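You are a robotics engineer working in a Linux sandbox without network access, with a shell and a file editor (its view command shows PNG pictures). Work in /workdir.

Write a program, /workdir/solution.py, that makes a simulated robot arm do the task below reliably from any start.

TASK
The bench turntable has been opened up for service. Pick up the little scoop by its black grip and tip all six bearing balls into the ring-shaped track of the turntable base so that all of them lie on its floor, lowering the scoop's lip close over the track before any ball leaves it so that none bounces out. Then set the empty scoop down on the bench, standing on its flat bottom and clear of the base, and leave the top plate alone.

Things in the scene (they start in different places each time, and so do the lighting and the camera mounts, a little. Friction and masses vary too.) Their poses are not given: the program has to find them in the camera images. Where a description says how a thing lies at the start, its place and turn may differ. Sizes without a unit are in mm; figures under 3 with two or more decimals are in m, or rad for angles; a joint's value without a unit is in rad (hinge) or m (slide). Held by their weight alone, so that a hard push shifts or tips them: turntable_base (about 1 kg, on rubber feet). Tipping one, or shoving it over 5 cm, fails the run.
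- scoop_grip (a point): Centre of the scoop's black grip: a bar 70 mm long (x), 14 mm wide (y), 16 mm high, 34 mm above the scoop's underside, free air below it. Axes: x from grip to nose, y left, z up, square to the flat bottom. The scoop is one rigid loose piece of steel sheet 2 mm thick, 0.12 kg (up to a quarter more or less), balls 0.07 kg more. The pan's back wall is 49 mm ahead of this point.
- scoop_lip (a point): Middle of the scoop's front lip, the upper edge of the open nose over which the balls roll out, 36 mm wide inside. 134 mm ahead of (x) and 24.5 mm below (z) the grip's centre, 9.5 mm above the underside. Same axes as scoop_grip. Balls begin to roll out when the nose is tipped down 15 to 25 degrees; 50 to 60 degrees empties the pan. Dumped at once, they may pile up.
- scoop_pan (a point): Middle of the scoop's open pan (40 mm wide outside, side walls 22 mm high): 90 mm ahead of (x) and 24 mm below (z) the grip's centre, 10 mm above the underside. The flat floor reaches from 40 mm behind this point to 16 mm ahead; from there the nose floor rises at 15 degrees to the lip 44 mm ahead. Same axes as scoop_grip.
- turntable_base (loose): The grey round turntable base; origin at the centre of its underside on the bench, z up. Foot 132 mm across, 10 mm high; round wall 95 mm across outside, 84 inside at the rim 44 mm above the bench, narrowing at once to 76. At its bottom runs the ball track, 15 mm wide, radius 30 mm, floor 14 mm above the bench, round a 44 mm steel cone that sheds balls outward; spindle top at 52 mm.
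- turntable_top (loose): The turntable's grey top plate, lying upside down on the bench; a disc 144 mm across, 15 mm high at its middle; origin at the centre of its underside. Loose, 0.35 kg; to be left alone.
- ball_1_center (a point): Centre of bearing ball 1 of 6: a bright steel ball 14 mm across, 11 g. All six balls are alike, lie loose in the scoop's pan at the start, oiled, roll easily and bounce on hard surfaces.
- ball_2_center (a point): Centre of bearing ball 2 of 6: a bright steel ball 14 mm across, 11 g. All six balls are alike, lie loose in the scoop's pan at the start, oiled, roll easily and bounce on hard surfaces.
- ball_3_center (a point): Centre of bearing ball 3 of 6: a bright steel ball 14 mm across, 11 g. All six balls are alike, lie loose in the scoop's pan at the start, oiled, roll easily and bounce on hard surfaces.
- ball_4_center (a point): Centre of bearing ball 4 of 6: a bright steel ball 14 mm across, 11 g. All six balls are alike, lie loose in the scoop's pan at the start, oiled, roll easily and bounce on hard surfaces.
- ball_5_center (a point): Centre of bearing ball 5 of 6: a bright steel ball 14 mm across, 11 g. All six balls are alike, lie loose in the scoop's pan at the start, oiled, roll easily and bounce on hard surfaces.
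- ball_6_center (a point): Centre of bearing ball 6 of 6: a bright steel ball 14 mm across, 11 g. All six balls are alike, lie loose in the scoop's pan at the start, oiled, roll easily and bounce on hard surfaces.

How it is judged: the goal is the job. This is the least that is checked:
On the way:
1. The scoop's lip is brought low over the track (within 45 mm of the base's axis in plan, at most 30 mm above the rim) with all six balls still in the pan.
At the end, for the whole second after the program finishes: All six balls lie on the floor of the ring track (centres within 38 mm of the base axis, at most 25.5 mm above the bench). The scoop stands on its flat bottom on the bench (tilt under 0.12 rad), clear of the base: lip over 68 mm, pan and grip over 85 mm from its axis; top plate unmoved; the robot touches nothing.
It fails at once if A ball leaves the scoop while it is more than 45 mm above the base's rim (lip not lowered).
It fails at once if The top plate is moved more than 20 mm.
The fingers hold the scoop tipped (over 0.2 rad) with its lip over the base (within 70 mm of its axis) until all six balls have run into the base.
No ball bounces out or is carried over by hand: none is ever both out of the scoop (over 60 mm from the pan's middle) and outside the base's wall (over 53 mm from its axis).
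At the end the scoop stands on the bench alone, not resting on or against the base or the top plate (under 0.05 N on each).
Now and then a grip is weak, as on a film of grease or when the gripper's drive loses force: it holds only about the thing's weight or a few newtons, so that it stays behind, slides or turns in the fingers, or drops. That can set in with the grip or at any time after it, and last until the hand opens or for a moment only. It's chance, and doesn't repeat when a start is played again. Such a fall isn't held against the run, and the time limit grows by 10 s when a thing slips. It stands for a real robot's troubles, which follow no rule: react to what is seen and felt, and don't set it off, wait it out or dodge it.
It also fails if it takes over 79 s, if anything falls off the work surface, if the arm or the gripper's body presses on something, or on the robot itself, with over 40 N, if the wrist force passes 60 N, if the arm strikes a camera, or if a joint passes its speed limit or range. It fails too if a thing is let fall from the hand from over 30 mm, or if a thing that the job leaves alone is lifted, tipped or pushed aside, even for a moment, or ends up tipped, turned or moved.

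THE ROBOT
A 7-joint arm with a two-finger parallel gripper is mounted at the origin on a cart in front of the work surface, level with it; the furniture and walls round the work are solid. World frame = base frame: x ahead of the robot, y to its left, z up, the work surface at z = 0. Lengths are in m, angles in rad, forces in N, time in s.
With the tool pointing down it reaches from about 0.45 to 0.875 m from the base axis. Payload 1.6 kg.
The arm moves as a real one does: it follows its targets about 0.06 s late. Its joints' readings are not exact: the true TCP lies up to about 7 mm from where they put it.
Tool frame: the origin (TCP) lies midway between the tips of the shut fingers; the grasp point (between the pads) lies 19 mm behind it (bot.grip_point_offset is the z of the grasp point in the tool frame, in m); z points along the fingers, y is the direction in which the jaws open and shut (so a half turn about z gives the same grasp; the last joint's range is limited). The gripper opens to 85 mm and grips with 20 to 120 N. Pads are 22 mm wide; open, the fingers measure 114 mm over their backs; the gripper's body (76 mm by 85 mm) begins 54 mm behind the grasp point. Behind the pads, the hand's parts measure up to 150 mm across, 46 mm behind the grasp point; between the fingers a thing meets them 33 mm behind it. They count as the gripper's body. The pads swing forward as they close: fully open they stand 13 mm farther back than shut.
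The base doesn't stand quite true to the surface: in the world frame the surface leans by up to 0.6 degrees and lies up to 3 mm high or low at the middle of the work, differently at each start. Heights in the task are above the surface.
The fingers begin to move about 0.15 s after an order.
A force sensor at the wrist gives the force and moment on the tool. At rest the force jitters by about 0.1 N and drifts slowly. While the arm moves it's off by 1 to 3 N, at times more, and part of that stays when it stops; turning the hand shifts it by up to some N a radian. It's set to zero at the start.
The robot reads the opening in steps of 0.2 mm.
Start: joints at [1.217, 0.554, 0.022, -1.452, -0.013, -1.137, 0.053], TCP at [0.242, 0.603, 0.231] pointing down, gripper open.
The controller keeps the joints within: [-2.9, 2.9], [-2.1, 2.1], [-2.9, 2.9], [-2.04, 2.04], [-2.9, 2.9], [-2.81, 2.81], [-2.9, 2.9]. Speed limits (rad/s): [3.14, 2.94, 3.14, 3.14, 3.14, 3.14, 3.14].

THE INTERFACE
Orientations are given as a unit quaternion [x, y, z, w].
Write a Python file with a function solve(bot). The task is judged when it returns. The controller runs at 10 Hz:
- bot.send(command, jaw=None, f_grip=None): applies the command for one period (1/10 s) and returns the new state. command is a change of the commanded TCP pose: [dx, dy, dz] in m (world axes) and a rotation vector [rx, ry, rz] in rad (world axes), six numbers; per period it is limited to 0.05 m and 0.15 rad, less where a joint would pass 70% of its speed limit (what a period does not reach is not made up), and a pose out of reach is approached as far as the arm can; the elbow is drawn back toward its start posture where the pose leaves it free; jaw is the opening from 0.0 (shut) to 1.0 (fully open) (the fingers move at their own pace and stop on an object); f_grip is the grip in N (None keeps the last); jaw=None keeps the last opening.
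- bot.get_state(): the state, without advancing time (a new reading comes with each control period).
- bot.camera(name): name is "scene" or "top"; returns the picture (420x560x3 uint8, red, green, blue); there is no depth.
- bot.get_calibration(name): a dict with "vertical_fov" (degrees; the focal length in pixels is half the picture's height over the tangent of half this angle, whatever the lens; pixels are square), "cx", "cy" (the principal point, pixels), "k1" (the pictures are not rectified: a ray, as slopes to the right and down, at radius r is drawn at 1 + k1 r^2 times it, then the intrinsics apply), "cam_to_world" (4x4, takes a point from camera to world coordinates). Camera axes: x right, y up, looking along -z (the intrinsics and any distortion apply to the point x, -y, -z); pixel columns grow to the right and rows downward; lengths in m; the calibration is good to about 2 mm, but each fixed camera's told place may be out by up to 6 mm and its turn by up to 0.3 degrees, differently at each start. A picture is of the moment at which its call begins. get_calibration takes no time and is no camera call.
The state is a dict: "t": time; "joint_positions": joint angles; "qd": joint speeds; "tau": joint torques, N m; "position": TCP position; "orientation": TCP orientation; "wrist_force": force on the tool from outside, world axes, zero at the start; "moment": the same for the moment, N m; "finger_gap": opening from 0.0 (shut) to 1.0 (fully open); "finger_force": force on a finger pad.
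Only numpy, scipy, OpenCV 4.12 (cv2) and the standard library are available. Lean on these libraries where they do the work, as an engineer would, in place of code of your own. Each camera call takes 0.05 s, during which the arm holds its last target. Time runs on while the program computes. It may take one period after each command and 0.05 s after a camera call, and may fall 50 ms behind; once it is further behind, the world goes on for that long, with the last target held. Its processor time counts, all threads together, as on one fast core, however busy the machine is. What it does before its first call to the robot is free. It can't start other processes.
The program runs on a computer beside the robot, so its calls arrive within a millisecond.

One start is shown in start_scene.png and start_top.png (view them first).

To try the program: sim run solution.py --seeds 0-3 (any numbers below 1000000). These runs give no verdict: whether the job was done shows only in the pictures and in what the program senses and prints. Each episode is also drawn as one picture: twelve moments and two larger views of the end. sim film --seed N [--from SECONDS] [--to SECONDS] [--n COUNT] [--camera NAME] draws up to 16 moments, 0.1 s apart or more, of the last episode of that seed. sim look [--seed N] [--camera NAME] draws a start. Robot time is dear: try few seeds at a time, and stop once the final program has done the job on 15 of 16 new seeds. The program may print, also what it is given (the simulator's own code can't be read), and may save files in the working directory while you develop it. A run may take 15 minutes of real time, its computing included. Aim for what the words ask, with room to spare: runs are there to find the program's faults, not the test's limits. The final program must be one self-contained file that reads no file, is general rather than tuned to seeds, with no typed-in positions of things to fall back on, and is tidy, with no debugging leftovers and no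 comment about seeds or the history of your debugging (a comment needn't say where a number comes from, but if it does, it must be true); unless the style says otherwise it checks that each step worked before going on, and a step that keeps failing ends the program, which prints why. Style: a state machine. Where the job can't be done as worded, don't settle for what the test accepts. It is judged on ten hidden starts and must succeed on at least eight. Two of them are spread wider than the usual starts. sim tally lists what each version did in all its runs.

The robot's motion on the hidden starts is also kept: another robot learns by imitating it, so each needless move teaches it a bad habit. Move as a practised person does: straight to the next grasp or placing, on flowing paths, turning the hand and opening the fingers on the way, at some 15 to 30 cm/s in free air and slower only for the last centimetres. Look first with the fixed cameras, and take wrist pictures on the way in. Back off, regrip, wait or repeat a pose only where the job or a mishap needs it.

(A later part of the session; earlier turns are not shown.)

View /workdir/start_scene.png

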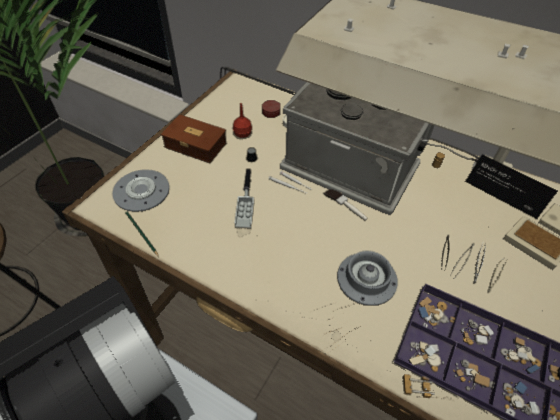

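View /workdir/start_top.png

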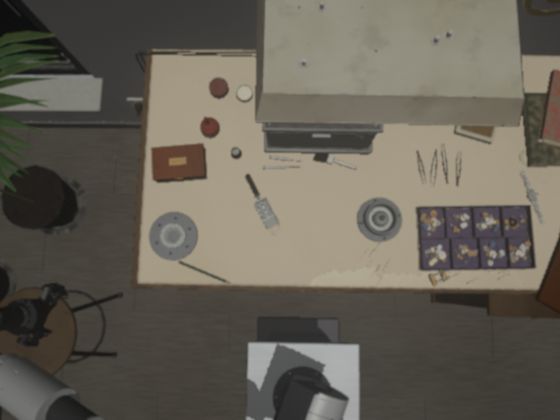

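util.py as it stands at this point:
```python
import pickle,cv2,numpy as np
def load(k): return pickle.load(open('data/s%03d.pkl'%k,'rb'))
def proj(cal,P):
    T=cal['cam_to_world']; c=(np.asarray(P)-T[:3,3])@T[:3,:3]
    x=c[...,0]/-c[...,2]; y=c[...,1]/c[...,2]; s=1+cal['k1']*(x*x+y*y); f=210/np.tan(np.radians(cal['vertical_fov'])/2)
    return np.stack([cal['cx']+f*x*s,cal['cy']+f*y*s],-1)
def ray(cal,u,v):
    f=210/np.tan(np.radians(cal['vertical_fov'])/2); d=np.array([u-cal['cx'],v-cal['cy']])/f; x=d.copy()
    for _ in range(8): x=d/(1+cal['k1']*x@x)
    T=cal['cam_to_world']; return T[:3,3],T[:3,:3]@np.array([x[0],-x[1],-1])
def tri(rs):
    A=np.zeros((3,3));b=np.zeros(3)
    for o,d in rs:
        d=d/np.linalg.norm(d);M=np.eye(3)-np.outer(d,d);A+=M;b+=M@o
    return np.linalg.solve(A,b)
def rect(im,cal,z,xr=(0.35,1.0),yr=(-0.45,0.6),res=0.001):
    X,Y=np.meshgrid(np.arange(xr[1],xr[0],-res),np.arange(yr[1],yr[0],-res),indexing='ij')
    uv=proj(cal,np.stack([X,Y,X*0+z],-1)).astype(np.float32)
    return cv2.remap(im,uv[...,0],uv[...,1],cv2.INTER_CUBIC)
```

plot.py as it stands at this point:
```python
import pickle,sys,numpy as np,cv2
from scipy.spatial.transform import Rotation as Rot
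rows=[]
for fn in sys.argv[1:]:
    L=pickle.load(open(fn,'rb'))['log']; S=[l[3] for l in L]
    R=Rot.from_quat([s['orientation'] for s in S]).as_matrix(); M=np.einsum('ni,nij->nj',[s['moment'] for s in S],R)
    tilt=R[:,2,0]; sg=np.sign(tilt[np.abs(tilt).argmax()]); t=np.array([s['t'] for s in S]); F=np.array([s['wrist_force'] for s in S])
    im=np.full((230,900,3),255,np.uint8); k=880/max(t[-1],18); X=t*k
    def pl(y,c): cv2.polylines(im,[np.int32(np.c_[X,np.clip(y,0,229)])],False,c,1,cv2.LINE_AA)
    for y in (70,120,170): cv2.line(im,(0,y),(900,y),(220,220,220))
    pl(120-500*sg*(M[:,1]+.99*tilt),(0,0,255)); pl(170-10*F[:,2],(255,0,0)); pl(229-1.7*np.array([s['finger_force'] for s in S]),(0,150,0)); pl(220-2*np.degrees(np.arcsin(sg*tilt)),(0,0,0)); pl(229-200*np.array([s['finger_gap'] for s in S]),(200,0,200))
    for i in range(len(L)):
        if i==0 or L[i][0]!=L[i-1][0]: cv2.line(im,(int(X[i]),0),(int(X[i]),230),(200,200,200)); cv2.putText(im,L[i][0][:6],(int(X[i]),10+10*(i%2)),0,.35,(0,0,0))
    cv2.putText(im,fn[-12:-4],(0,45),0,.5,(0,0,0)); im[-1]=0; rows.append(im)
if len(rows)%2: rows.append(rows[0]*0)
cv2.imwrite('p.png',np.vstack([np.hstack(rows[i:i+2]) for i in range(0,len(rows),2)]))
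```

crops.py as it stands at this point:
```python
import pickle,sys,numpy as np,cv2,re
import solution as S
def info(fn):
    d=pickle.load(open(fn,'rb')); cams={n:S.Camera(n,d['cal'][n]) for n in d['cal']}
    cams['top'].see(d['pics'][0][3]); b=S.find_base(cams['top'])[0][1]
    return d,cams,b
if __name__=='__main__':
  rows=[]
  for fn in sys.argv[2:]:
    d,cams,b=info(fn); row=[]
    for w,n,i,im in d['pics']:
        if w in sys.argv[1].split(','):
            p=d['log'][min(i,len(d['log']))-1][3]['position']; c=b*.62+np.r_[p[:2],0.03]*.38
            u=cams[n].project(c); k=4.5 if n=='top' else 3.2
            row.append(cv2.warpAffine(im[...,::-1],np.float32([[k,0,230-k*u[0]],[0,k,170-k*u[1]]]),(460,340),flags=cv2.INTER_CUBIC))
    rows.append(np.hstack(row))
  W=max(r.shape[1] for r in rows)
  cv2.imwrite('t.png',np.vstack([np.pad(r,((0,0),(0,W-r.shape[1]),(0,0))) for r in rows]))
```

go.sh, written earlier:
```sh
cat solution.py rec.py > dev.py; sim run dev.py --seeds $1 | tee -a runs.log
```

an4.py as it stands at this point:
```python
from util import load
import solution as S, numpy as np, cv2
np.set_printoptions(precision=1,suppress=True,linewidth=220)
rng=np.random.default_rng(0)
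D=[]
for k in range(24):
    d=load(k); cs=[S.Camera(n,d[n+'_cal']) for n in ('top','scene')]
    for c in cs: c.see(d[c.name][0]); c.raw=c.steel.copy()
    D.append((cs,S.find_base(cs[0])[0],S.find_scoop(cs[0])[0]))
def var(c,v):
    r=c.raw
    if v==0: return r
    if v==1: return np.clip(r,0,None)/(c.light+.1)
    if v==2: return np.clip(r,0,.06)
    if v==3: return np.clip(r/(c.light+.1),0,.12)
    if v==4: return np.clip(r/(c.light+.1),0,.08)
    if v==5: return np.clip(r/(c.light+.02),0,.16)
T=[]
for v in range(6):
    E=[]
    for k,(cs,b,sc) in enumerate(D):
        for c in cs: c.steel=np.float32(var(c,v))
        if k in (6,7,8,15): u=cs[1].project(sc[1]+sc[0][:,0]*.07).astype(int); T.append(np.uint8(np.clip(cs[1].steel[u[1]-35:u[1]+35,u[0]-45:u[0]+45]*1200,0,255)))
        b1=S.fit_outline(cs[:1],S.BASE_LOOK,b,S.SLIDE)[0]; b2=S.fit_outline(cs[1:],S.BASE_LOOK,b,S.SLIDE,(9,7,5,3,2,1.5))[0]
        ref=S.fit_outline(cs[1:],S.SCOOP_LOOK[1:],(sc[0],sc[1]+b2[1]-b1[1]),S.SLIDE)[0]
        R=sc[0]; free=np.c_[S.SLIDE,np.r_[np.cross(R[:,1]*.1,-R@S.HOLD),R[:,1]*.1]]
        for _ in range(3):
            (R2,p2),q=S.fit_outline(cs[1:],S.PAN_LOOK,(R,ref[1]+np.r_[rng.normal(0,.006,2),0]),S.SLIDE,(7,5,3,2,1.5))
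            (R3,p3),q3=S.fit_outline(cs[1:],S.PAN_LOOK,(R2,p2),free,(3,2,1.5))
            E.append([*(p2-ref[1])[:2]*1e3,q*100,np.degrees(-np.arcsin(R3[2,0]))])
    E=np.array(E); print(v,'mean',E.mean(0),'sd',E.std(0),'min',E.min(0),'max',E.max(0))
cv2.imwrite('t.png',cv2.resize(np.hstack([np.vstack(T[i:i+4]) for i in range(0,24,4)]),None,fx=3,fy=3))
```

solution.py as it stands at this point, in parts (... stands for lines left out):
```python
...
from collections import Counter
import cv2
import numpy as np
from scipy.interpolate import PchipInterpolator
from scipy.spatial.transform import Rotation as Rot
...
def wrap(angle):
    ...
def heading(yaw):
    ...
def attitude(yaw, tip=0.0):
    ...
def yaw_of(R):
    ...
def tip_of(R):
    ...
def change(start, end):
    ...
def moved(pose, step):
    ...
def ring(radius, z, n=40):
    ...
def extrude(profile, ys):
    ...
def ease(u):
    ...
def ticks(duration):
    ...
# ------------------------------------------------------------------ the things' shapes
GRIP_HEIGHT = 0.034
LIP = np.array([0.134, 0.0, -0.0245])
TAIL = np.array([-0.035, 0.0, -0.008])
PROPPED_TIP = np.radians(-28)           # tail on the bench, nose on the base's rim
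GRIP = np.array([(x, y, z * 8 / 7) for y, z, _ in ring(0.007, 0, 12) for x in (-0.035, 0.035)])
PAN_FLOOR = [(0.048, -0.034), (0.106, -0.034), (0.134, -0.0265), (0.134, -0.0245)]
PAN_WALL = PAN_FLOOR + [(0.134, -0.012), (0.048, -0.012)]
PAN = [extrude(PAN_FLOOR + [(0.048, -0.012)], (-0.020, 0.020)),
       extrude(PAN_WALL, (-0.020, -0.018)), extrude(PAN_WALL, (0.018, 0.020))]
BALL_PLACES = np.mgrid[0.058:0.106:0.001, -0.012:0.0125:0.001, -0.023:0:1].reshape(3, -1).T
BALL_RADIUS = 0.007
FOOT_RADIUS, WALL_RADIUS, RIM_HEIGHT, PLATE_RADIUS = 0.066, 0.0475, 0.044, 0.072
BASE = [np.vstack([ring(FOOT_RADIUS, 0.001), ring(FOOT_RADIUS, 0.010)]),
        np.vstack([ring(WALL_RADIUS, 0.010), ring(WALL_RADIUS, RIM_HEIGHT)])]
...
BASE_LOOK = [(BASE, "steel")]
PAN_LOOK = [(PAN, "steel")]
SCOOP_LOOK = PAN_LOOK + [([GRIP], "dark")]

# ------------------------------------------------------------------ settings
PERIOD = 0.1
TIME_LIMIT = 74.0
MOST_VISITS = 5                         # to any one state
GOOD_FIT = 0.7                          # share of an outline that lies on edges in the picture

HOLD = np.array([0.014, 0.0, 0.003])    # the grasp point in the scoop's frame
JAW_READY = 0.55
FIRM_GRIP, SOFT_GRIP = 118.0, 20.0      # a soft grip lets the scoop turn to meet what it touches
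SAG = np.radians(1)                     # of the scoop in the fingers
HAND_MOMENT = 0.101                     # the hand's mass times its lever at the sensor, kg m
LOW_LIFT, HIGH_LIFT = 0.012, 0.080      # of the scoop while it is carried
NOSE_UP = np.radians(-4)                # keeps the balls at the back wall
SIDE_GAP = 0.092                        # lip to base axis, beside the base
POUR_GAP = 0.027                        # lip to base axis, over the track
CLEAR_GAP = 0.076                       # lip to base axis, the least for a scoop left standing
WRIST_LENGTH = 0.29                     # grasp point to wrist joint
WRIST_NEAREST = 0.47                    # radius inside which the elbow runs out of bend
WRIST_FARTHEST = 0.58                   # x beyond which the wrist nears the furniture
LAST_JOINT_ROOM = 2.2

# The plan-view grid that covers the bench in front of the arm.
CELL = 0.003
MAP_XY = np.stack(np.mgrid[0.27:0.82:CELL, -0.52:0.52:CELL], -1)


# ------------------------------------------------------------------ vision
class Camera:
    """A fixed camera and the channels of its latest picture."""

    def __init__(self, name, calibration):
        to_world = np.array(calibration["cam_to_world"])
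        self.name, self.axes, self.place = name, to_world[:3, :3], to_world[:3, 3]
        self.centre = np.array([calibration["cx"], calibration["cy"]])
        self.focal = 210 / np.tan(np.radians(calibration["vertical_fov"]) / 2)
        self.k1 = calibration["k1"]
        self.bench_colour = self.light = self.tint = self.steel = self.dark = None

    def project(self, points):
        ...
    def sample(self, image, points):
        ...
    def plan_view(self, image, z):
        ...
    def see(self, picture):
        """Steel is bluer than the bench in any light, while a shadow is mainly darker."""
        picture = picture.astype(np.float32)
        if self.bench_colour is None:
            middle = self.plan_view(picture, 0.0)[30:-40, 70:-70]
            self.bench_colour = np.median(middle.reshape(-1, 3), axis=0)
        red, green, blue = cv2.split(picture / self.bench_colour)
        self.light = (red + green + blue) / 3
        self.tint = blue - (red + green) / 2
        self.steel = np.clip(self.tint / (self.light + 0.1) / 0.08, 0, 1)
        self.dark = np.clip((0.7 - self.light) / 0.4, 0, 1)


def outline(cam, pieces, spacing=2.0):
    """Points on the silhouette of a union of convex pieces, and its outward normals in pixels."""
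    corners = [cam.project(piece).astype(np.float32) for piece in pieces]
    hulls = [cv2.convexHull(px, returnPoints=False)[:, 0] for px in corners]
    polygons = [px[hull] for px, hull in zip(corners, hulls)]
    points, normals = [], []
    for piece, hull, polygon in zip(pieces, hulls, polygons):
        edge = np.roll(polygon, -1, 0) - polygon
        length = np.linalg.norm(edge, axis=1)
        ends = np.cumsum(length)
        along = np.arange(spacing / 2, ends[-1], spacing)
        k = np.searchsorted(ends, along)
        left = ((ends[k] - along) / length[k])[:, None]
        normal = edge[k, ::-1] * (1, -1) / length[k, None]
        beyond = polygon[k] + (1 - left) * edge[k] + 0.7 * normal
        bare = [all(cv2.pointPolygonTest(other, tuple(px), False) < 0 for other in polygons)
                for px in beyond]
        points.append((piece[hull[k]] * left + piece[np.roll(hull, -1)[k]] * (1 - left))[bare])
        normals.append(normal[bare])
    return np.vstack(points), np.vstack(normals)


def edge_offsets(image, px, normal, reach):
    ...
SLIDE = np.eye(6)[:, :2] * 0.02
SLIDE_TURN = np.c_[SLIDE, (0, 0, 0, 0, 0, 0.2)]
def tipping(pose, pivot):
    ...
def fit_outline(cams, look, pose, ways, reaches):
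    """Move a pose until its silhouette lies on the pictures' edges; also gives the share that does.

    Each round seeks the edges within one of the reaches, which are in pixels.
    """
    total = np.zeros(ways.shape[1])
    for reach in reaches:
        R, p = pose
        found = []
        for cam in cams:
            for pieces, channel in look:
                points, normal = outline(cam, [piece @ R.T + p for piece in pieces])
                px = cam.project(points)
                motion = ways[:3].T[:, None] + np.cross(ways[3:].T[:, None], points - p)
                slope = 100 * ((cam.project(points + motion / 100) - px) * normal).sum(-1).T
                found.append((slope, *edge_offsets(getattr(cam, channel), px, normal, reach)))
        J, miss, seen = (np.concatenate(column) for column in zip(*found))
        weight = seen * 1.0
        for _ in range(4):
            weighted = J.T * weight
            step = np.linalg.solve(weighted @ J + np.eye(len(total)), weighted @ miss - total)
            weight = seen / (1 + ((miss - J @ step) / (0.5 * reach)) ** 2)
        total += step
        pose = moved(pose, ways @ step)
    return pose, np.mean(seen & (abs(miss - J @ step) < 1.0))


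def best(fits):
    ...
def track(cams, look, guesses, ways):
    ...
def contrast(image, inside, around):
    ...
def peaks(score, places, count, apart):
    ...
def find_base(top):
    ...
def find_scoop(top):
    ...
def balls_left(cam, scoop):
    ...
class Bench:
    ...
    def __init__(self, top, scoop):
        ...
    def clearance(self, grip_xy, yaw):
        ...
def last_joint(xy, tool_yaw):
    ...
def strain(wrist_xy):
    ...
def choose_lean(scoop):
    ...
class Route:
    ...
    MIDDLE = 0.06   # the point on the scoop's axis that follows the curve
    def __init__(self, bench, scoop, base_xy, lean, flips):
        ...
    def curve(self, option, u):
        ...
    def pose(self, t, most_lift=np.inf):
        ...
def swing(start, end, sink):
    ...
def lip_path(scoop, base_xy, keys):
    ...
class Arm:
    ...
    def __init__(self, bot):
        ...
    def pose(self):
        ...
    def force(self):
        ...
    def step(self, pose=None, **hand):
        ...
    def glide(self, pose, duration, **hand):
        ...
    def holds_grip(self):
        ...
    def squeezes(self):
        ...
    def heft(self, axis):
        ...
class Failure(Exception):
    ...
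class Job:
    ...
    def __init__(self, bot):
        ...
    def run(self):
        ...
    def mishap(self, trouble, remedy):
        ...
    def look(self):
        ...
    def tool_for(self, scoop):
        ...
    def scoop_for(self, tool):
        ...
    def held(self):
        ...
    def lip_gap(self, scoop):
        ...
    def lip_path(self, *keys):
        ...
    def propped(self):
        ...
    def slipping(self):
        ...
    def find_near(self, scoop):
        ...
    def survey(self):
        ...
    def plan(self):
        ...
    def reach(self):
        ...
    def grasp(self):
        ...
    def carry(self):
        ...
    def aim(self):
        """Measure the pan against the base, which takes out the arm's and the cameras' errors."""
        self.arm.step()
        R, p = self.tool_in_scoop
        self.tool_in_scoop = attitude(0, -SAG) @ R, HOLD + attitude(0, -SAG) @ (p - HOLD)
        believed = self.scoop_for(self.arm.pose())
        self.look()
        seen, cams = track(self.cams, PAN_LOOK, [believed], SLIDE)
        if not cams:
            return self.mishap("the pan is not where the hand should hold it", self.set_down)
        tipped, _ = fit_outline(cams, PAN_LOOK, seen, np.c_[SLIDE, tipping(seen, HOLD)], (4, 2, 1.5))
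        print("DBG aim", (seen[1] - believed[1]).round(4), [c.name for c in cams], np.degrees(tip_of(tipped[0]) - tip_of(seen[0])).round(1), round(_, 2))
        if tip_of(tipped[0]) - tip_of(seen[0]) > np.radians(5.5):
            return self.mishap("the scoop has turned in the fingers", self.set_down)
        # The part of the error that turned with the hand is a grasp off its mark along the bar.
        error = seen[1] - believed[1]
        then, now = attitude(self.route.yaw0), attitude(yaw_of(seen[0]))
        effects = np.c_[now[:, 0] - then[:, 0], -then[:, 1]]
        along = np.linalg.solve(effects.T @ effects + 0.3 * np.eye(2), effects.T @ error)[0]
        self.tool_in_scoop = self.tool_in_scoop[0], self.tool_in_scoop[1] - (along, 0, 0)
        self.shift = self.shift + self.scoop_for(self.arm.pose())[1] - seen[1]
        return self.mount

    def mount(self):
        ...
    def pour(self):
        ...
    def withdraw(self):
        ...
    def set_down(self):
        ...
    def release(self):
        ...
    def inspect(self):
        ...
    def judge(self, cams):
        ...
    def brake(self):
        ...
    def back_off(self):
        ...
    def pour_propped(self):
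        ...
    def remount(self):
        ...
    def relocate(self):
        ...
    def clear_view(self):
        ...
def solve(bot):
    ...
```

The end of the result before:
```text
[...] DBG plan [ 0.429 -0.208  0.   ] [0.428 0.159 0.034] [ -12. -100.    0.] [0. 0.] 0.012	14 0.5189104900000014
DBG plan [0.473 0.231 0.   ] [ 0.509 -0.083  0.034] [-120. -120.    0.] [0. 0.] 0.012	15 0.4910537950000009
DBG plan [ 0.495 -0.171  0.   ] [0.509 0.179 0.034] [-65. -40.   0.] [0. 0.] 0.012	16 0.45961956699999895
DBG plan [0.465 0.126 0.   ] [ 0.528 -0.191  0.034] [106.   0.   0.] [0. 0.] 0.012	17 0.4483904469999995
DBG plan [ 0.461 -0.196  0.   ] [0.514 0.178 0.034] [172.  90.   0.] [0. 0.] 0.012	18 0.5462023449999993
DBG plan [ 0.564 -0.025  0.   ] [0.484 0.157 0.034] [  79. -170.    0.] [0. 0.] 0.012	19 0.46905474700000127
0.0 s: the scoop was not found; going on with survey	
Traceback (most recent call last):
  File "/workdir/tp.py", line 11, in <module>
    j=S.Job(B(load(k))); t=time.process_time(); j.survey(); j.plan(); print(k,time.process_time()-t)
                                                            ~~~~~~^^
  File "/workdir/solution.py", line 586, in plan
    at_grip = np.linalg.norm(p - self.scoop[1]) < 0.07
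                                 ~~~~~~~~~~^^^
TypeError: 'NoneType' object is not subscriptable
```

```bash
cd /workdir; cat > an6.py <<'E'
from util import load
import solution as S, numpy as np, cv2
np.set_printoptions(precision=2,suppress=True,linewidth=220)
ob=S.best
def nb(f):
    f=list(f); Q.append(np.array([x[1] for x in f])); return ob(f)
S.best=nb
for k in range(24):
    d=load(k); cs=[S.Camera(n,d[n+'_cal']) for n in ('top','scene')];Q=[]
    for c in cs: c.see(d[c.name][0])
    b=S.find_base(cs[0])[0]; sc=S.find_scoop(cs[0])[0]
    b2,qb=S.fit_outline(cs[1:],S.BASE_LOOK,b,S.SLIDE,(10,7,5,3,2,1.5))
    s2=(sc[0],sc[1]+b2[1]-b[1])
    q=[S.fit_outline([c],[l],s,S.SLIDE_TURN,(4,2,1.5))[1] for c,s in zip(cs,(sc,s2)) for l in S.SCOOP_LOOK]
    gl=[float(c.sample(c.light,s[1][None,None])[0,0]) for c,s in zip(cs,(sc,s2))]
    print(k,*Q,round(qb,2),np.array(q),np.array(gl))
E
python3 an6.py
```

```text
0 [1.   0.24 0.29] [0.95 0.29 0.47] 1.0 [0.95 0.97 0.95 1.  ] [0.21 0.32]
1 [1.   0.43 0.31] [0.96 0.3  0.34] 1.0 [0.95 0.97 0.97 1.  ] [0.21 0.11]
2 [1.   0.43 0.32] [0.95 0.49 0.51] 1.0 [0.91 1.   0.94 1.  ] [0.2  0.19]
3 [1.  0.  0.3] [0.96 0.27 0.44] 1.0 [0.95 0.97 0.95 0.94] [0.33 0.15]
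4 [0.   1.   0.36] [0.93 0.53 0.43] 1.0 [0.96 0.9  0.95 0.95] [0.25 0.28]
5 [0.07 1.   0.29] [0.94 0.48 0.49] 1.0 [0.97 0.9  0.9  1.  ] [0.29 0.18]
6 [1.   0.   0.37] [0.94 0.4  0.25] 1.0 [0.96 1.   0.96 0.97] [0.4  0.31]
7 [1.   0.4  0.39] [0.95 0.46 0.46] 1.0 [0.94 1.   0.88 0.52] [0.27 0.28]
8 [1.   0.2  0.34] [0.94 0.57 0.45] 1.0 [0.97 0.97 0.96 1.  ] [0.28 0.32]
9 [1.   0.   0.33] [0.9  0.42 0.26] 1.0 [0.92 0.9  0.98 0.93] [0.24 0.14]
10 [1.   0.   0.26] [0.87 0.32 0.47] 1.0 [0.87 0.86 0.95 0.95] [0.27 0.29]
11 [1.   0.39 0.33] [0.83 0.32 0.46] 1.0 [0.78 0.93 0.98 0.98] [0.21 0.1 ]
12 [1.   0.37 0.35] [0.94 0.31 0.54] 1.0 [0.93 0.93 0.81 0.97] [0.27 0.44]
13 [1.   0.   0.29] [0.94 0.32 0.44] 1.0 [0.95 1.   0.94 1.  ] [0.41 0.15]
14 [1.   0.31 0.36] [0.9  0.47 0.3 ] 1.0 [0.9  1.   1.   0.97] [0.25 0.36]
15 [0.21 1.   0.32] [0.97 0.45 0.54] 1.0 [0.99 0.97 0.99 0.94] [0.43 0.16]
16 [1.   0.   0.31] [0.98 0.52 0.52] 1.0 [0.97 0.97 0.95 0.97] [0.22 0.11]
17 [1.   0.4  0.33] [0.93 0.25 0.4 ] 1.0 [0.96 0.87 0.88 1.  ] [0.37 0.15]
18 [1.   0.   0.31] [0.93 0.26 0.44] 1.0 [0.95 0.93 0.97 0.88] [0.22 0.23]
19 [1.   0.   0.32] [0.95 0.44 0.28] 1.0 [0.96 0.86 0.97 0.97] [0.37 0.13]
20 [1.  0.4 0.3] [0.62 0.51 0.19] 0.99 [0.58 0.86 0.68 0.81] [0.21 0.13]
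21 [1.   0.43 0.37] [0.96 0.2  0.48] 1.0 [0.96 0.97 0.93 0.97] [0.32 0.18]
22 [1.   0.06 0.31] [0.95 0.43 0.27] 1.0 [0.96 0.93 0.93 0.94] [0.27 0.35]
23 [1.   0.37 0.34] [0.6  0.48 0.48] 1.0 [0.48 0.97 0.9  1.  ] [0.22 0.28]
```

```bash
cd /workdir; python3 - <<'E'
from util import load
import solution as S, numpy as np, cv2
rows=[]
for k in (20,23,11,6):
    d=load(k); c=S.Camera('top',d['top_cal']); c.see(d['top'][0]); sc=S.find_scoop(c)[0]
    u=c.project(sc[1]+sc[0][:,0]*.05).astype(int); o=[]
    r=c.tint/(c.light+.1); print(k,float(c.sample(r,(sc[1]+sc[0]@[.1,0,-.03])[None,None])[0,0]))
    for im in (d['top'][0][...,::-1],c.steel*255,r*1000+20,c.dark*255):
        im=np.uint8(np.clip(im,0,255)); im=im if im.ndim==3 else cv2.cvtColor(im,cv2.COLOR_GRAY2BGR)
        im=cv2.resize(im[u[1]-32:u[1]+32,u[0]-36:u[0]+36],None,fx=6,fy=6,interpolation=cv2.INTER_LINEAR)
        for P in (S.PAN,[S.GRIP]):
            for p in c.project(S.outline(c,[x@sc[0].T+sc[1] for x in P])[0]): cv2.circle(im,tuple(int(x) for x in (p-u+(36,32))*6+2.5),1,(0,0,255),-1)
        o.append(im)
    rows.append(np.hstack(o))
cv2.imwrite('t.png',np.vstack(rows))
E
```

View /workdir/t.png

```text
20 0.1578563004732132
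23 0.1625465452671051
11 0.13948771357536316
6 0.09762142598628998
```

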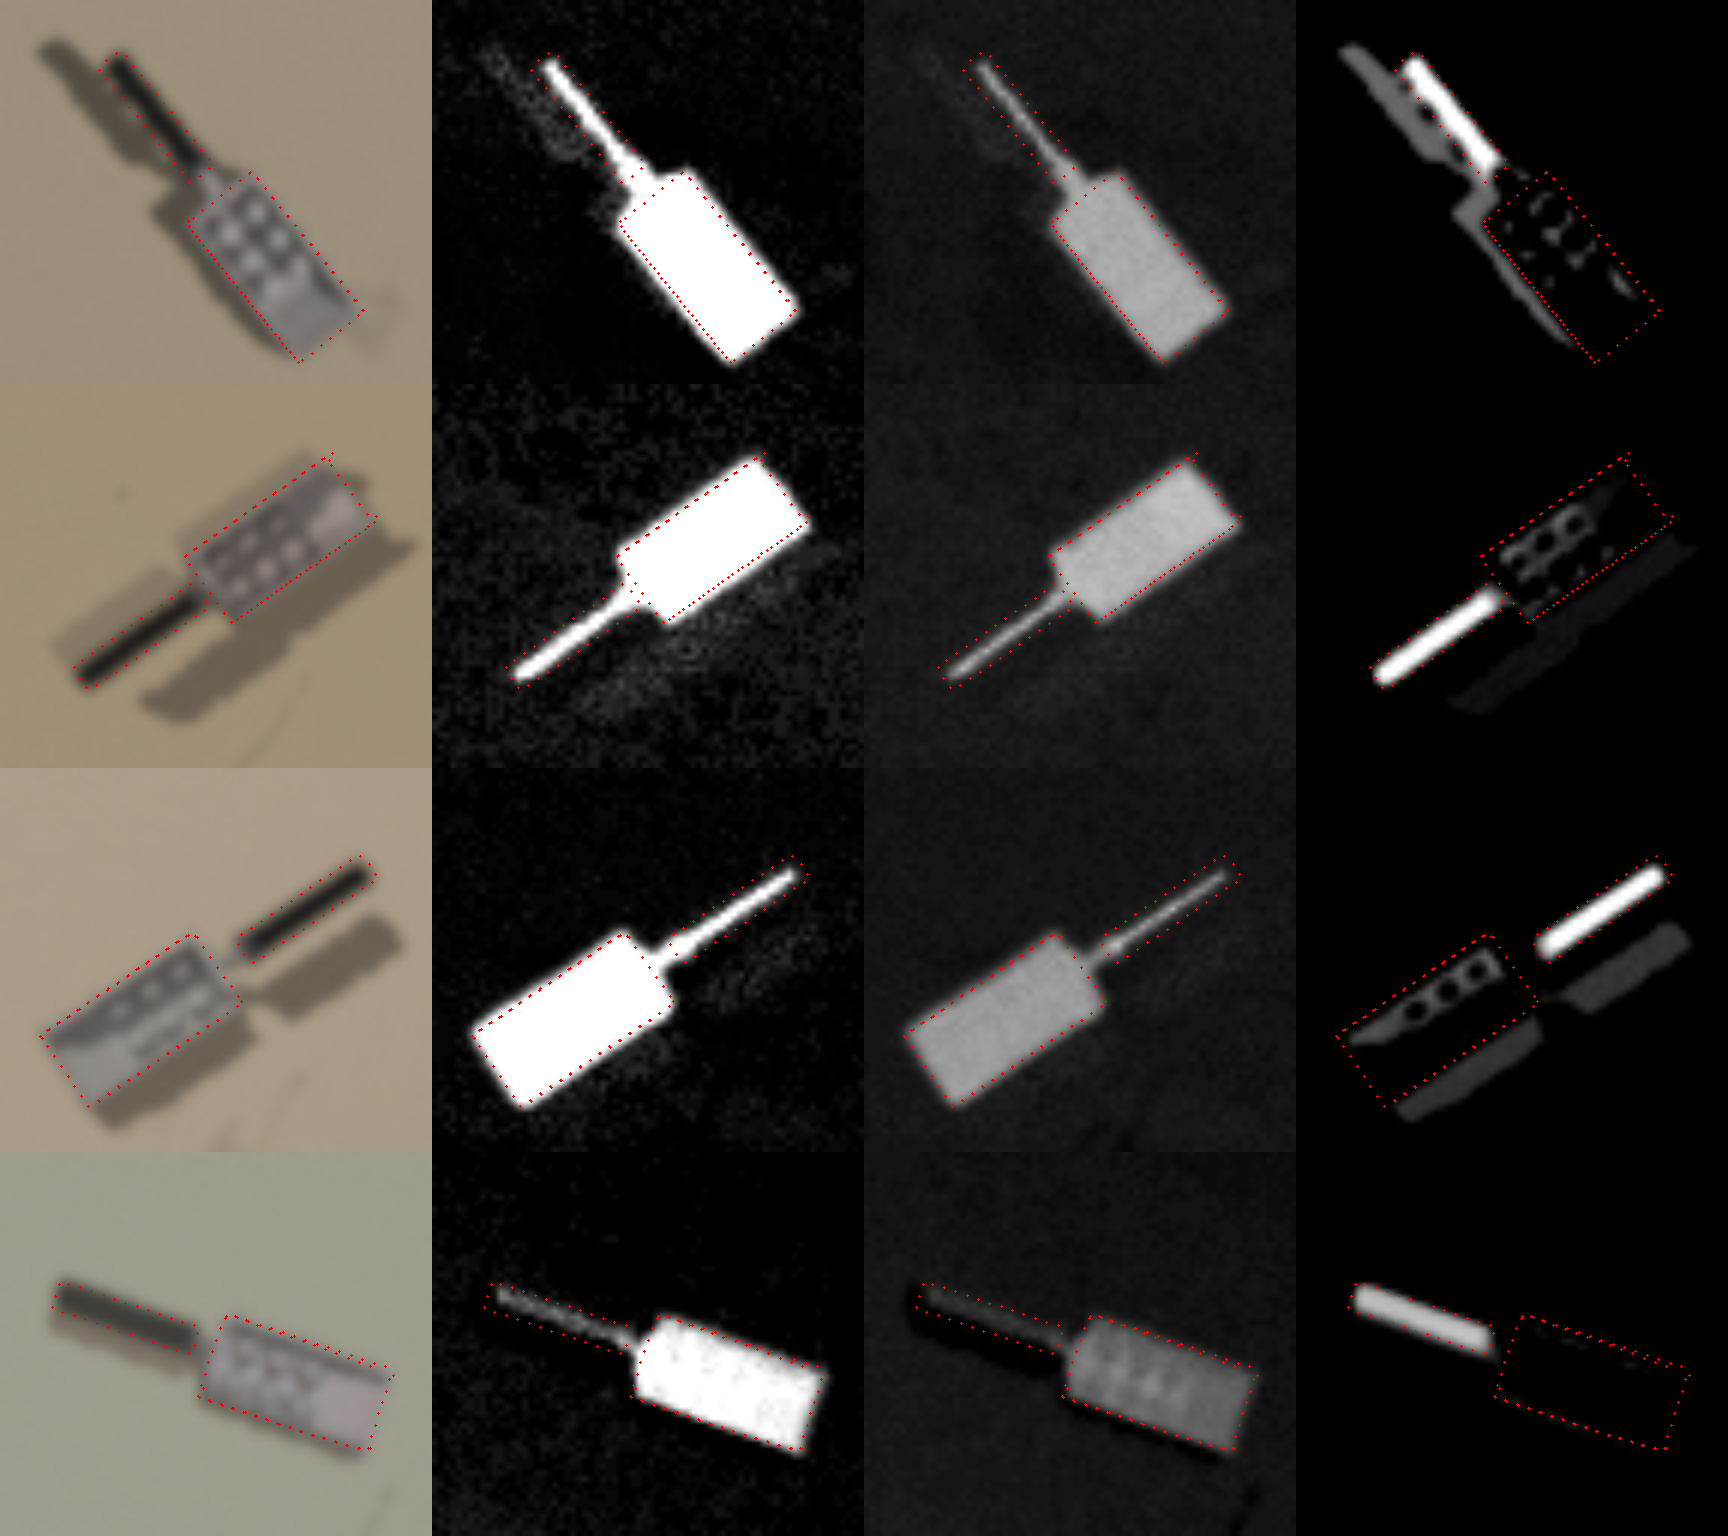

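```bash
cd /workdir; python3 - <<'E'
s=open('solution.py').read()
a=s.index("        if self.bench_colour is None:"); b=s.index("def outline")
s=s[:a]+'''        if self.bench_colour is None:
            self.bench_colour = np.median(self.plan_view(picture, 0.0)[MID_BENCH], axis=(0, 1))
        red, green, blue = cv2.split(picture / self.bench_colour)
        self.light = (red + green + blue) / 3
        self.tint = blue - (red + green) / 2
        blueness = self.tint / (self.light + 0.1)
        if self.steel_level is None:
            middle = self.plan_view(blueness, 0.0)[MID_BENCH]
            self.steel_level = 0.8 * np.median(np.append(middle[middle > 0.06], 0.1).astype(np.float32))
        self.steel = np.clip(blueness / self.steel_level, 0, 1)
        self.dark = np.clip((0.75 - self.light) / 0.5, 0, 1)


'''+s[b:]
s=s.replace("self.bench_colour = self.light = self.tint = self.steel = self.dark = None","self.bench_colour = self.steel_level = None     # both taken from the first picture\n        self.light = self.tint = self.steel = self.dark = None")
s=s.replace("-0.52:0.52:CELL], -1)\n","-0.52:0.52:CELL], -1)\nMID_BENCH = np.s_[30:-45, 70:-70]\n")
s=s.replace("abs(miss - J @ step) < 1.0","abs(miss - J @ step) < 1.1")
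open('solution.py','w').write(s)
E
python3 an6.py; sed -i 's/c.raw=c.steel.copy()/c.raw=c.tint.copy(); c.own=c.steel.copy()/; s/if v==0: return r/if v==0: return c.own/; s/for v in range(6)/for v in range(1)/; /imwrite/d' an4.py; python3 an4.py
```

```text
0 [1.   0.06 0.34] [0.97 0.31 0.46] 1.0 [0.97 1.   0.98 1.  ] [0.21 0.32]
1 [1.   0.43 0.35] [0.96 0.34 0.41] 1.0 [0.97 0.97 0.99 1.  ] [0.2  0.11]
2 [1.   0.41 0.39] [0.98 0.47 0.38] 1.0 [0.97 1.   0.94 1.  ] [0.2  0.19]
3 [1.   0.03 0.35] [0.97 0.35 0.44] 1.0 [0.96 1.   0.97 0.97] [0.33 0.15]
4 [1.   0.04 0.36] [0.97 0.46 0.25] 1.0 [0.97 1.   0.97 0.95] [0.25 0.28]
5 [1.   0.27 0.32] [0.95 0.45 0.43] 1.0 [0.97 1.   0.92 1.  ] [0.29 0.18]
6 [1.   0.   0.35] [0.96 0.44 0.27] 1.0 [0.95 1.   0.98 1.  ] [0.4  0.31]
7 [1.   0.4  0.36] [0.96 0.29 0.48] 1.0 [0.94 1.   0.88 0.58] [0.27 0.28]
8 [1.   0.21 0.32] [0.95 0.57 0.59] 1.0 [0.97 1.   0.97 1.  ] [0.28 0.32]
9 [1.   0.06 0.35] [0.94 0.44 0.33] 1.0 [0.95 0.93 0.99 0.93] [0.24 0.14]
10 [1.   0.11 0.35] [0.95 0.37 0.5 ] 1.0 [0.97 0.93 0.97 0.95] [0.28 0.29]
11 [1.   0.11 0.36] [0.96 0.36 0.49] 1.0 [0.99 0.97 0.98 1.  ] [0.21 0.09]
12 [1.   0.11 0.37] [0.96 0.33 0.48] 1.0 [0.95 1.   0.52 1.  ] [0.27 0.44]
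13 [1.   0.   0.32] [0.98 0.33 0.41] 1.0 [0.97 1.   0.95 1.  ] [0.41 0.15]
14 [1.   0.17 0.36] [0.96 0.49 0.32] 1.0 [0.96 1.   0.97 0.97] [0.26 0.37]
15 [1.   0.19 0.29] [0.98 0.46 0.37] 1.0 [0.99 0.97 0.99 0.94] [0.43 0.16]
16 [1.   0.07 0.37] [0.98 0.47 0.34] 1.0 [0.97 0.93 0.97 1.  ] [0.22 0.1 ]
17 [1.  0.1 0.4] [0.94 0.46 0.29] 1.0 [0.99 0.83 0.95 1.  ] [0.37 0.15]
18 [1.   0.24 0.38] [0.95 0.46 0.3 ] 1.0 [0.97 1.   0.99 1.  ] [0.22 0.24]
19 [1.   0.07 0.35] [0.98 0.48 0.35] 1.0 [0.97 0.97 0.94 0.97] [0.37 0.13]
20 [1.   0.28 0.28] [0.93 0.52 0.2 ] 1.0 [0.92 0.86 0.97 0.81] [0.21 0.13]
21 [1.   0.07 0.41] [0.97 0.96 0.34] 1.0 [0.96 0.97 0.92 0.97] [0.32 0.18]
22 [1.   0.17 0.35] [0.97 0.43 0.32] 1.0 [0.96 1.   0.93 0.97] [0.27 0.35]
23 [1.   0.03 0.36] [0.94 0.42 0.46] 1.0 [0.93 0.97 0.97 1.  ] [0.22 0.28]
Traceback (most recent call last):
  File "/workdir/an4.py", line 24, in <module>
    b1=S.fit_outline(cs[:1],S.BASE_LOOK,b,S.SLIDE)[0]; b2=S.fit_outline(cs[1:],S.BASE_LOOK,b,S.SLIDE,(9,7,5,3,2,1.5))[0]
       ~~~~~~~~~~~~~^^^^^^^^^^^^^^^^^^^^^^^^^^^^^^
TypeError: fit_outline() missing 1 required positional argument: 'reaches'
```

```bash
cd /workdir; python3 - <<'E'
from util import load
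import solution as S, numpy as np, cv2
rows=[]
for k in (12,7,2):
    d=load(k); t=S.Camera('top',d['top_cal']); t.see(d['top'][0]); sc=S.find_scoop(t)[0]; b=S.find_base(t)[0]
    c=S.Camera('scene',d['scene_cal']); c.see(d['scene'][0]); b2=S.fit_outline([c],S.BASE_LOOK,b,S.SLIDE,(10,7,5,3,2,1.5))[0]; sc=(sc[0],sc[1]+b2[1]-b[1])
    u=c.project(sc[1]+sc[0][:,0]*.05).astype(int); o=[]
    r=c.tint/(c.light+.1); print(c.steel_level,t.steel_level)
    for im in (d['scene'][0][...,::-1],c.steel*255,r*1000+20,c.dark*255):
        im=np.uint8(np.clip(im,0,255)); im=im if im.ndim==3 else cv2.cvtColor(im,cv2.COLOR_GRAY2BGR)
        im=cv2.resize(im[u[1]-36:u[1]+36,u[0]-45:u[0]+45],None,fx=5,fy=5,interpolation=cv2.INTER_LINEAR)
        for P in (S.PAN,[S.GRIP]):
            for p in c.project(S.outline(c,[x@sc[0].T+sc[1] for x in P])[0]): cv2.circle(im,tuple(int(x) for x in (p-u+(45,36))*5+2),1,(0,0,255),-1)
        o.append(im)
    rows.append(np.hstack(o))
cv2.imwrite('t.png',np.vstack(rows))
E
```

View /workdir/t.png

```text
0.1226805 0.109689645
0.08813966 0.08676199
0.120661 0.10784636
```

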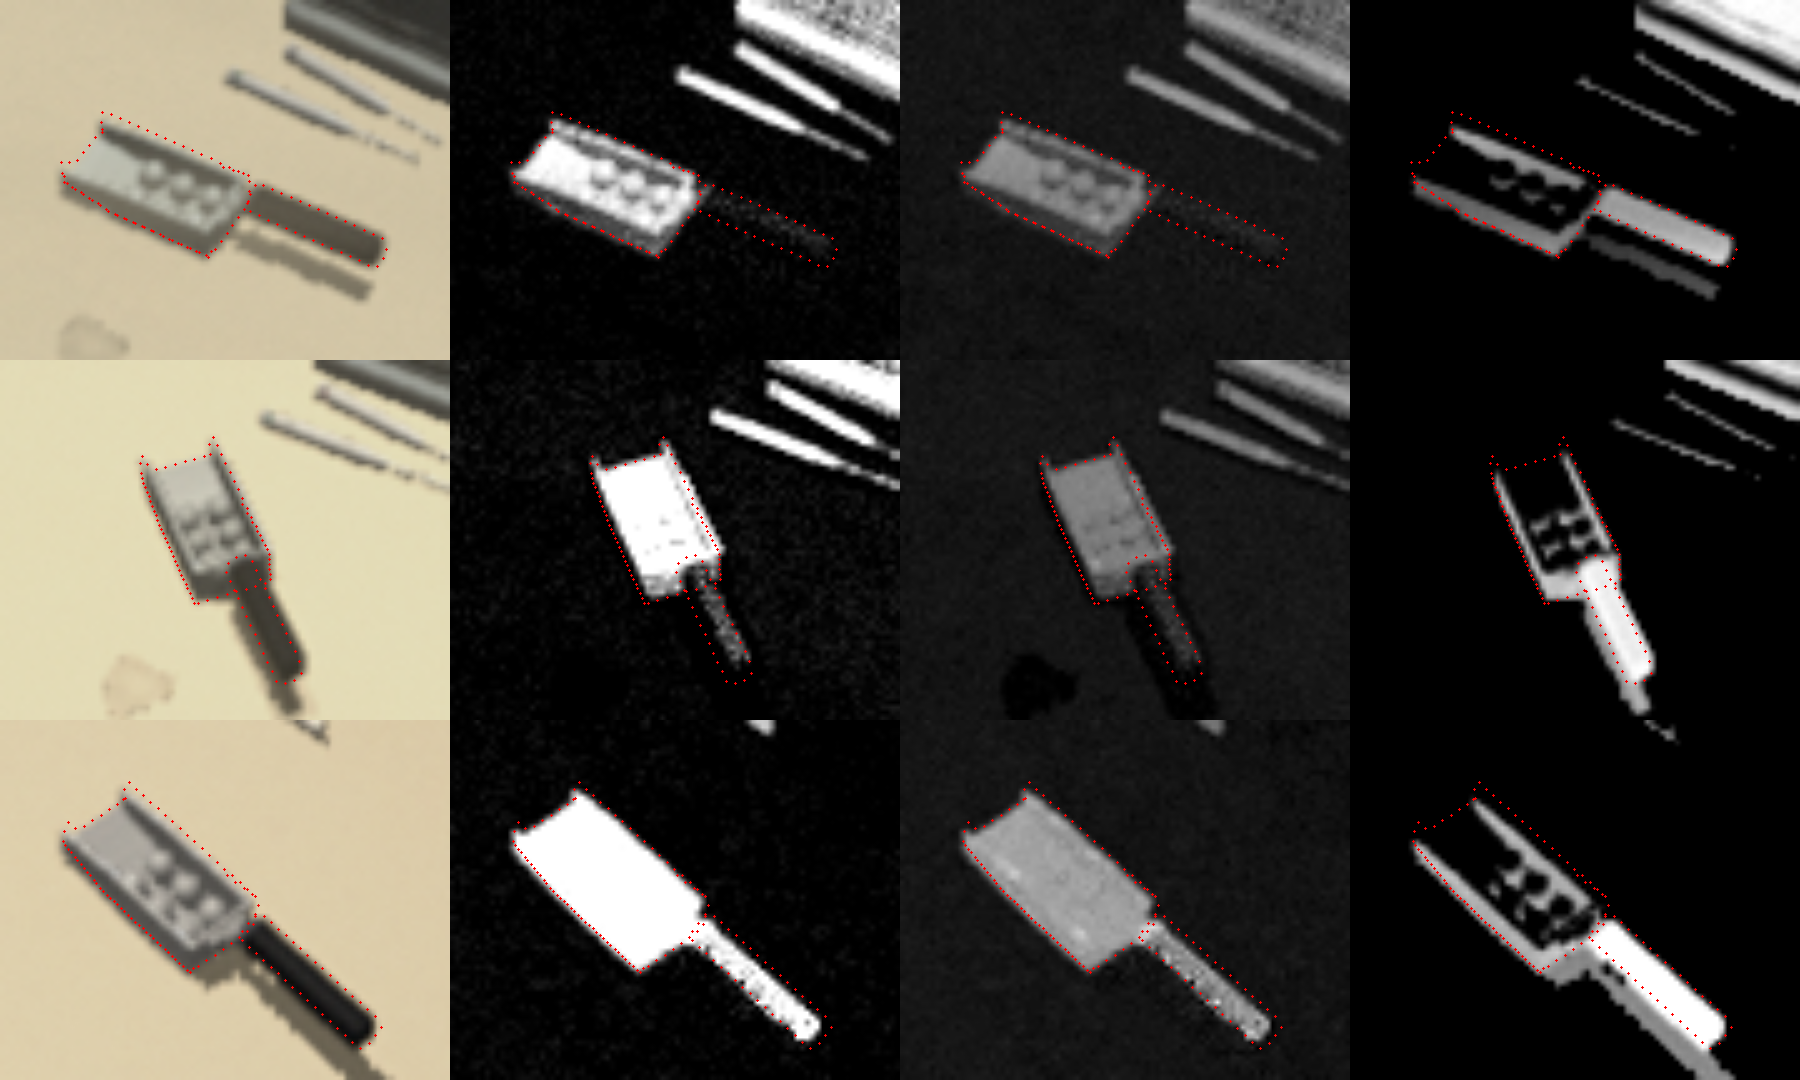

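```bash
cd /workdir; cat > an4.py <<'E'
from util import load
import solution as S, numpy as np, cv2
np.set_printoptions(precision=1,suppress=True,linewidth=220)
D=[]
for k in range(24):
    d=load(k); cs=[S.Camera(n,d[n+'_cal']) for n in ('top','scene')]
    for c in cs: c.see(d[c.name][0])
    D.append((cs,S.find_base(cs[0])[0],S.find_scoop(cs[0])[0]))
for fr,zr,zn,xn in ((.5,-.012,-.012,.134),(.4,-.012,-.012,.134),(.5,-.012,-.016,.134),(.5,-.013,-.014,.132),(.5,-.012,-.018,.132),(.5,-.014,-.016,.134),(.6,-.012,-.016,.134)):
    E=[];rng=np.random.default_rng(0)
    W=S.PAN_FLOOR+[(xn,zn),(.048,zr)]
    L=[([S.extrude(S.PAN_FLOOR+[(.048,zr)],(-.02,.02)),S.extrude(W,(-.02,-.018)),S.extrude(W,(.018,.02))],'steel')]
    for k,(cs,b,sc) in enumerate(D):
        c=cs[1]; c.steel=np.float32(np.clip(c.tint/(c.light+.1)/(c.steel_level/.8*fr),0,1))
        b2=S.fit_outline(cs[1:],S.BASE_LOOK,b,S.SLIDE,(9,7,5,3,2,1.5))[0]
        R=sc[0]; ref=sc[1]+b2[1]-b[1]
        for _ in range(2):
            (R2,p2),q=S.fit_outline(cs[1:],L,(R,ref+np.r_[rng.normal(0,.007,2),0]),S.SLIDE,(8,5,3,1.5))
            (R3,p3),q3=S.fit_outline(cs[1:],L,(R2,p2),np.c_[S.SLIDE,S.tipping((R2,p2),S.HOLD)],(4,2,1.5))
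            E.append([*(p2-ref)[:2]*1e3,q*100,np.degrees(S.tip_of(R3))])
    E=np.array(E); print(fr,zr,zn,xn,'mean',E.mean(0),'sd',E.std(0),'min',E.min(0),'max',E.max(0))
E
python3 an4.py
```

```text
0.5 -0.012 -0.012 0.134 mean [-0.3 -0.3 94.5  1.4] sd [1.6 1.5 3.7 1.6] min [-4.7 -2.9 81.  -1. ] max [  3.5   2.5 100.    6.1]
0.4 -0.012 -0.012 0.134 mean [-0.4 -0.4 93.8  1.3] sd [1.7 1.5 4.6 1.6] min [-4.8 -3.  75.6 -1.5] max [ 3.6  2.5 98.8  5.9]
0.5 -0.012 -0.016 0.134 mean [ 0.  -0.2 92.9  0.6] sd [1.6 1.5 5.1 1.5] min [-4.3 -2.7 75.6 -1.4] max [ 3.8  2.8 98.8  4.6]
0.5 -0.013 -0.014 0.132 mean [ 0.  -0.2 93.7  1.2] sd [1.6 1.5 4.  1.7] min [-4.4 -2.9 83.1 -1.9] max [ 3.7  2.7 98.6  5.8]
0.5 -0.012 -0.018 0.132 mean [ 0.2 -0.1 89.   0.4] sd [1.7 1.5 7.1 1.5] min [-4.1 -2.9 71.4 -2. ] max [ 4.   2.9 98.8  3.4]
0.5 -0.014 -0.016 0.134 mean [ 0.2 -0.1 88.1  1.2] sd [1.6 1.5 8.  1.8] min [-4.2 -2.6 66.7 -1.4] max [ 3.9  2.7 95.9  5.1]
0.6 -0.012 -0.016 0.134 mean [ 0.3 -0.1 93.9  1. ] sd [1.7 1.5 6.8 1.5] min [-4.3 -2.6 62.  -1.2] max [  3.7   2.9 100.    4.6]
```

```bash
cd /workdir; python3 - <<'E'
s=open('solution.py').read()
s=s.replace("self.steel_level = 0.8 * np.median(np.append(middle[middle > 0.06], 0.1).astype(np.float32))","typical = np.median(np.append(middle[middle > 0.06], 0.1))\n            self.steel_level = float(STEEL_SHARE[self.name] * typical)")
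s=s.replace("(0.134, -0.012), (0.048, -0.012)]","(0.134, -0.015), (0.048, -0.012)]")
s=s.replace("GOOD_FIT = 0.7 ","STEEL_SHARE = {\"top\": 0.8, \"scene\": 0.5}    # of steel's usual blueness; walls seen side-on show less\nGOOD_FIT = 0.65")
s=s.replace("np.radians(5.5)","np.radians(6)")
open('solution.py','w').write(s)
E
mkdir -p old; mv data/r*.pkl old/; sh go.sh 9-14 | grep -v drawn; F=$(ls data/r*.pkl | tail -6); python3 plot.py $F; python3 crops.py aim,end $F
```

View /workdir/p.png

View /workdir/t.png

```text
seed 9: ran (16.01 s, 0.11 s of it while the program computed)
  peaks (forces smoothed over 0.04 s; joint_speed as a share of its limit): {'wrist_N': 8.27, 'joint_speed': 0.34}
  printed:
    DBG plan [ 0.47  -0.161  0.   ] [0.54  0.15  0.034] [-143.   40.    0.] [0. 0.] 0.012
    DBG aim [-0.0005  0.0025  0.    ] ['top', 'scene'] -0.2 0.94
    Done: the scoop stands empty, its lip 94 mm from the axis
    REC /workdir/data/r21767221.pkl
seed 10: ran (17.5 s, 0.1 s of it while the program computed)
  peaks (forces smoothed over 0.04 s; joint_speed as a share of its limit): {'wrist_N': 7.07, 'joint_speed': 0.39}
  printed:
    DBG plan [0.446 0.091 0.   ] [ 0.491 -0.256  0.034] [155. -50.   0.] [0. 0.] 0.012
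    DBG aim [-0.0017  0.0047  0.    ] ['scene'] 0.2 0.67
    Done: the scoop stands empty, its lip 94 mm from the axis
    REC /workdir/data/r21766152.pkl
seed 11: ran (69.49 s, 0.09 s of it while the program computed)
  peaks (forces smoothed over 0.04 s; joint_speed as a share of its limit): {'wrist_N': 16.35, 'joint_speed': 0.34}
  printed:
    DBG plan [0.453 0.23  0.   ] [ 0.467 -0.249  0.034] [124. -20.   0.] [0. 0.] 0.012
    DBG aim [-0.008  -0.0049  0.    ] ['scene'] -2.7 0.89
    16.4 s: there are balls in the pan; going on with plan
    DBG plan [0.453 0.23  0.   ] [0.506 0.009 0.034] [104.   0.   0.] [0. 0.] 0.012
    DBG aim [-0.001   0.0001  0.    ] ['scene'] -1.7 0.9
    29.3 s: there are balls in the pan; going on with plan
    DBG plan [0.453 0.23  0.   ] [0.508 0.011 0.034] [105.   0.   0.] [0. 0.] 0.012
    DBG aim [-0.0005  0.0006  0.    ] ['scene'] -1.3 0.92
    42.2 s: there are balls in the pan; going on with plan
    DBG plan [0.453 0.23  0.   ] [0.511 0.012 0.034] [105.   0.   0.] [0. 0.] 0.012
    DBG aim [-0.0003  0.0003  0.    ] ['scene'] -1.1 0.88
    55.1 s: there are balls in the pan; going on with plan
    DBG plan [0.453 0.23  0.   ] [0.511 0.012 0.034] [105.   0.   0.] [0. 0.] 0.012
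    DBG aim [0.0002 0.0003 0.    ] ['scene'] -1.5 0.9
    68.0 s: there are balls in the pan; going on with plan
    Stopped: plan came up too often; last trouble: there are balls in the pan
    REC /workdir/data/r21780917.pkl
seed 12: ran (17.77 s, 0.07 s of it while the program computed)
  peaks (forces smoothed over 0.04 s; joint_speed as a share of its limit): {'wrist_N': 8.01, 'joint_speed': 0.38}
  printed:
    DBG plan [ 0.466 -0.213  0.   ] [0.579 0.025 0.034] [ 93. 150.   0.] [-0.035  0.   ] 0.012
    DBG aim [0.0019 0.0121 0.    ] ['scene'] 1.8 0.95
    Done: the scoop stands empty, its lip 94 mm from the axis
    REC /workdir/data/r21765784.pkl
seed 13: ran (17.16 s, 0.16 s of it while the program computed)
  peaks (forces smoothed over 0.04 s; joint_speed as a share of its limit): {'wrist_N': 5.24, 'joint_speed': 0.36}
  printed:
    DBG plan [ 0.424 -0.187  0.   ] [0.564 0.01  0.034] [138. 110.   0.] [0. 0.] 0.012
    DBG aim [0.0021 0.0103 0.    ] ['top', 'scene'] 1.1 0.88
    Done: the scoop stands empty, its lip 94 mm from the axis
    REC /workdir/data/r21771730.pkl
seed 14: ran (16.27 s, 0.07 s of it while the program computed)
  peaks (forces smoothed over 0.04 s; joint_speed as a share of its limit): {'wrist_N': 8.4, 'joint_speed': 0.29}
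  printed:
    DBG plan [ 0.429 -0.208  0.   ] [0.428 0.159 0.034] [ -12. -100.    0.] [0. 0.] 0.012
    DBG aim [-0.0077  0.004   0.    ] ['top', 'scene'] 1.1 0.92
    Done: the scoop stands empty, its lip 95 mm from the axis
    REC /workdir/data/r21771641.pkl
6 run
```

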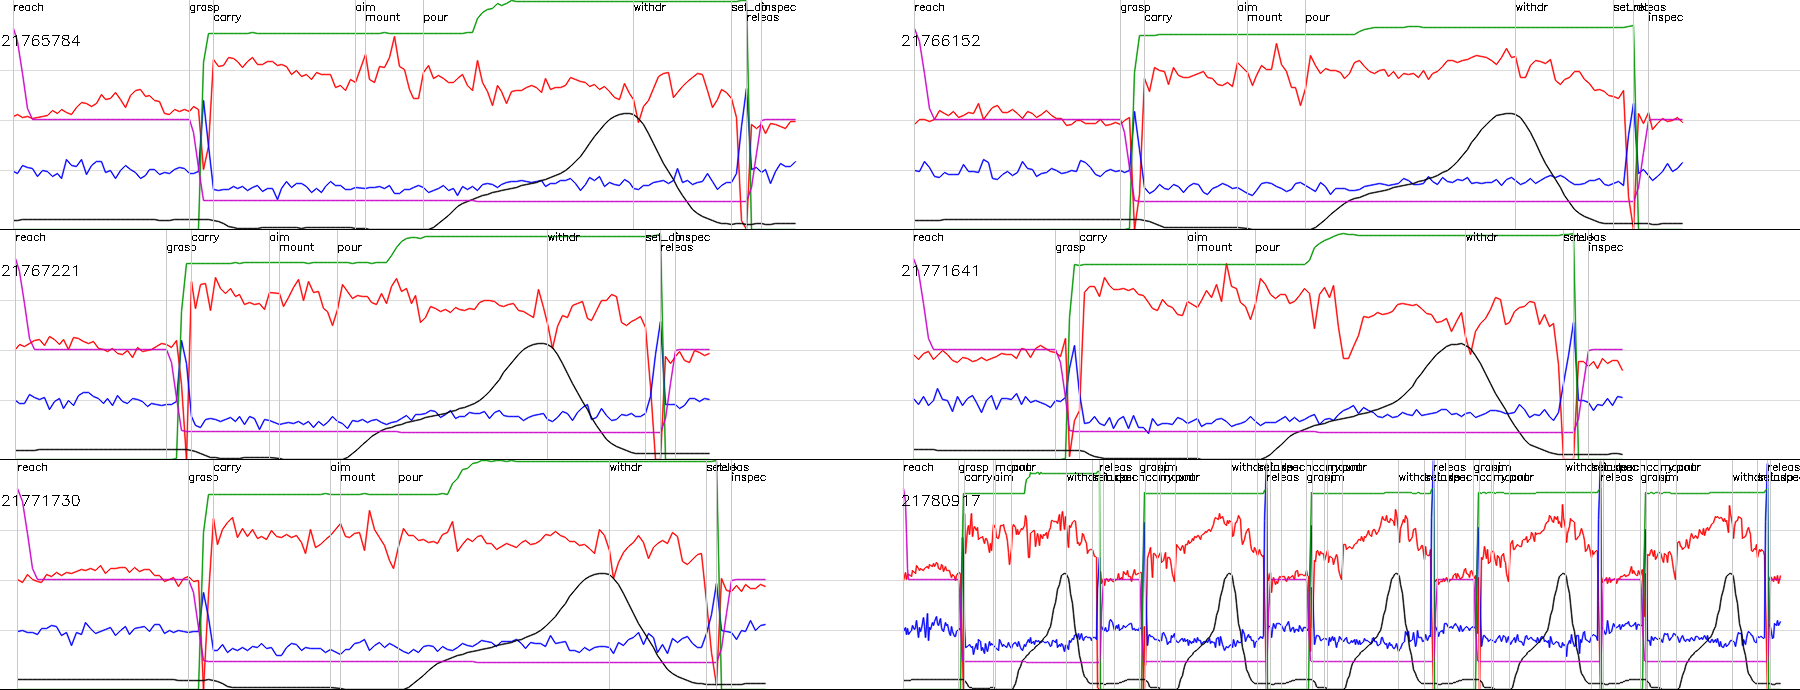

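```text
read_image /workdir/t.png failed: ret.returncode=1, ret.stderr=b'convert: the picture is 5520x2040 pixels; each side may be at most 4096\n'
```

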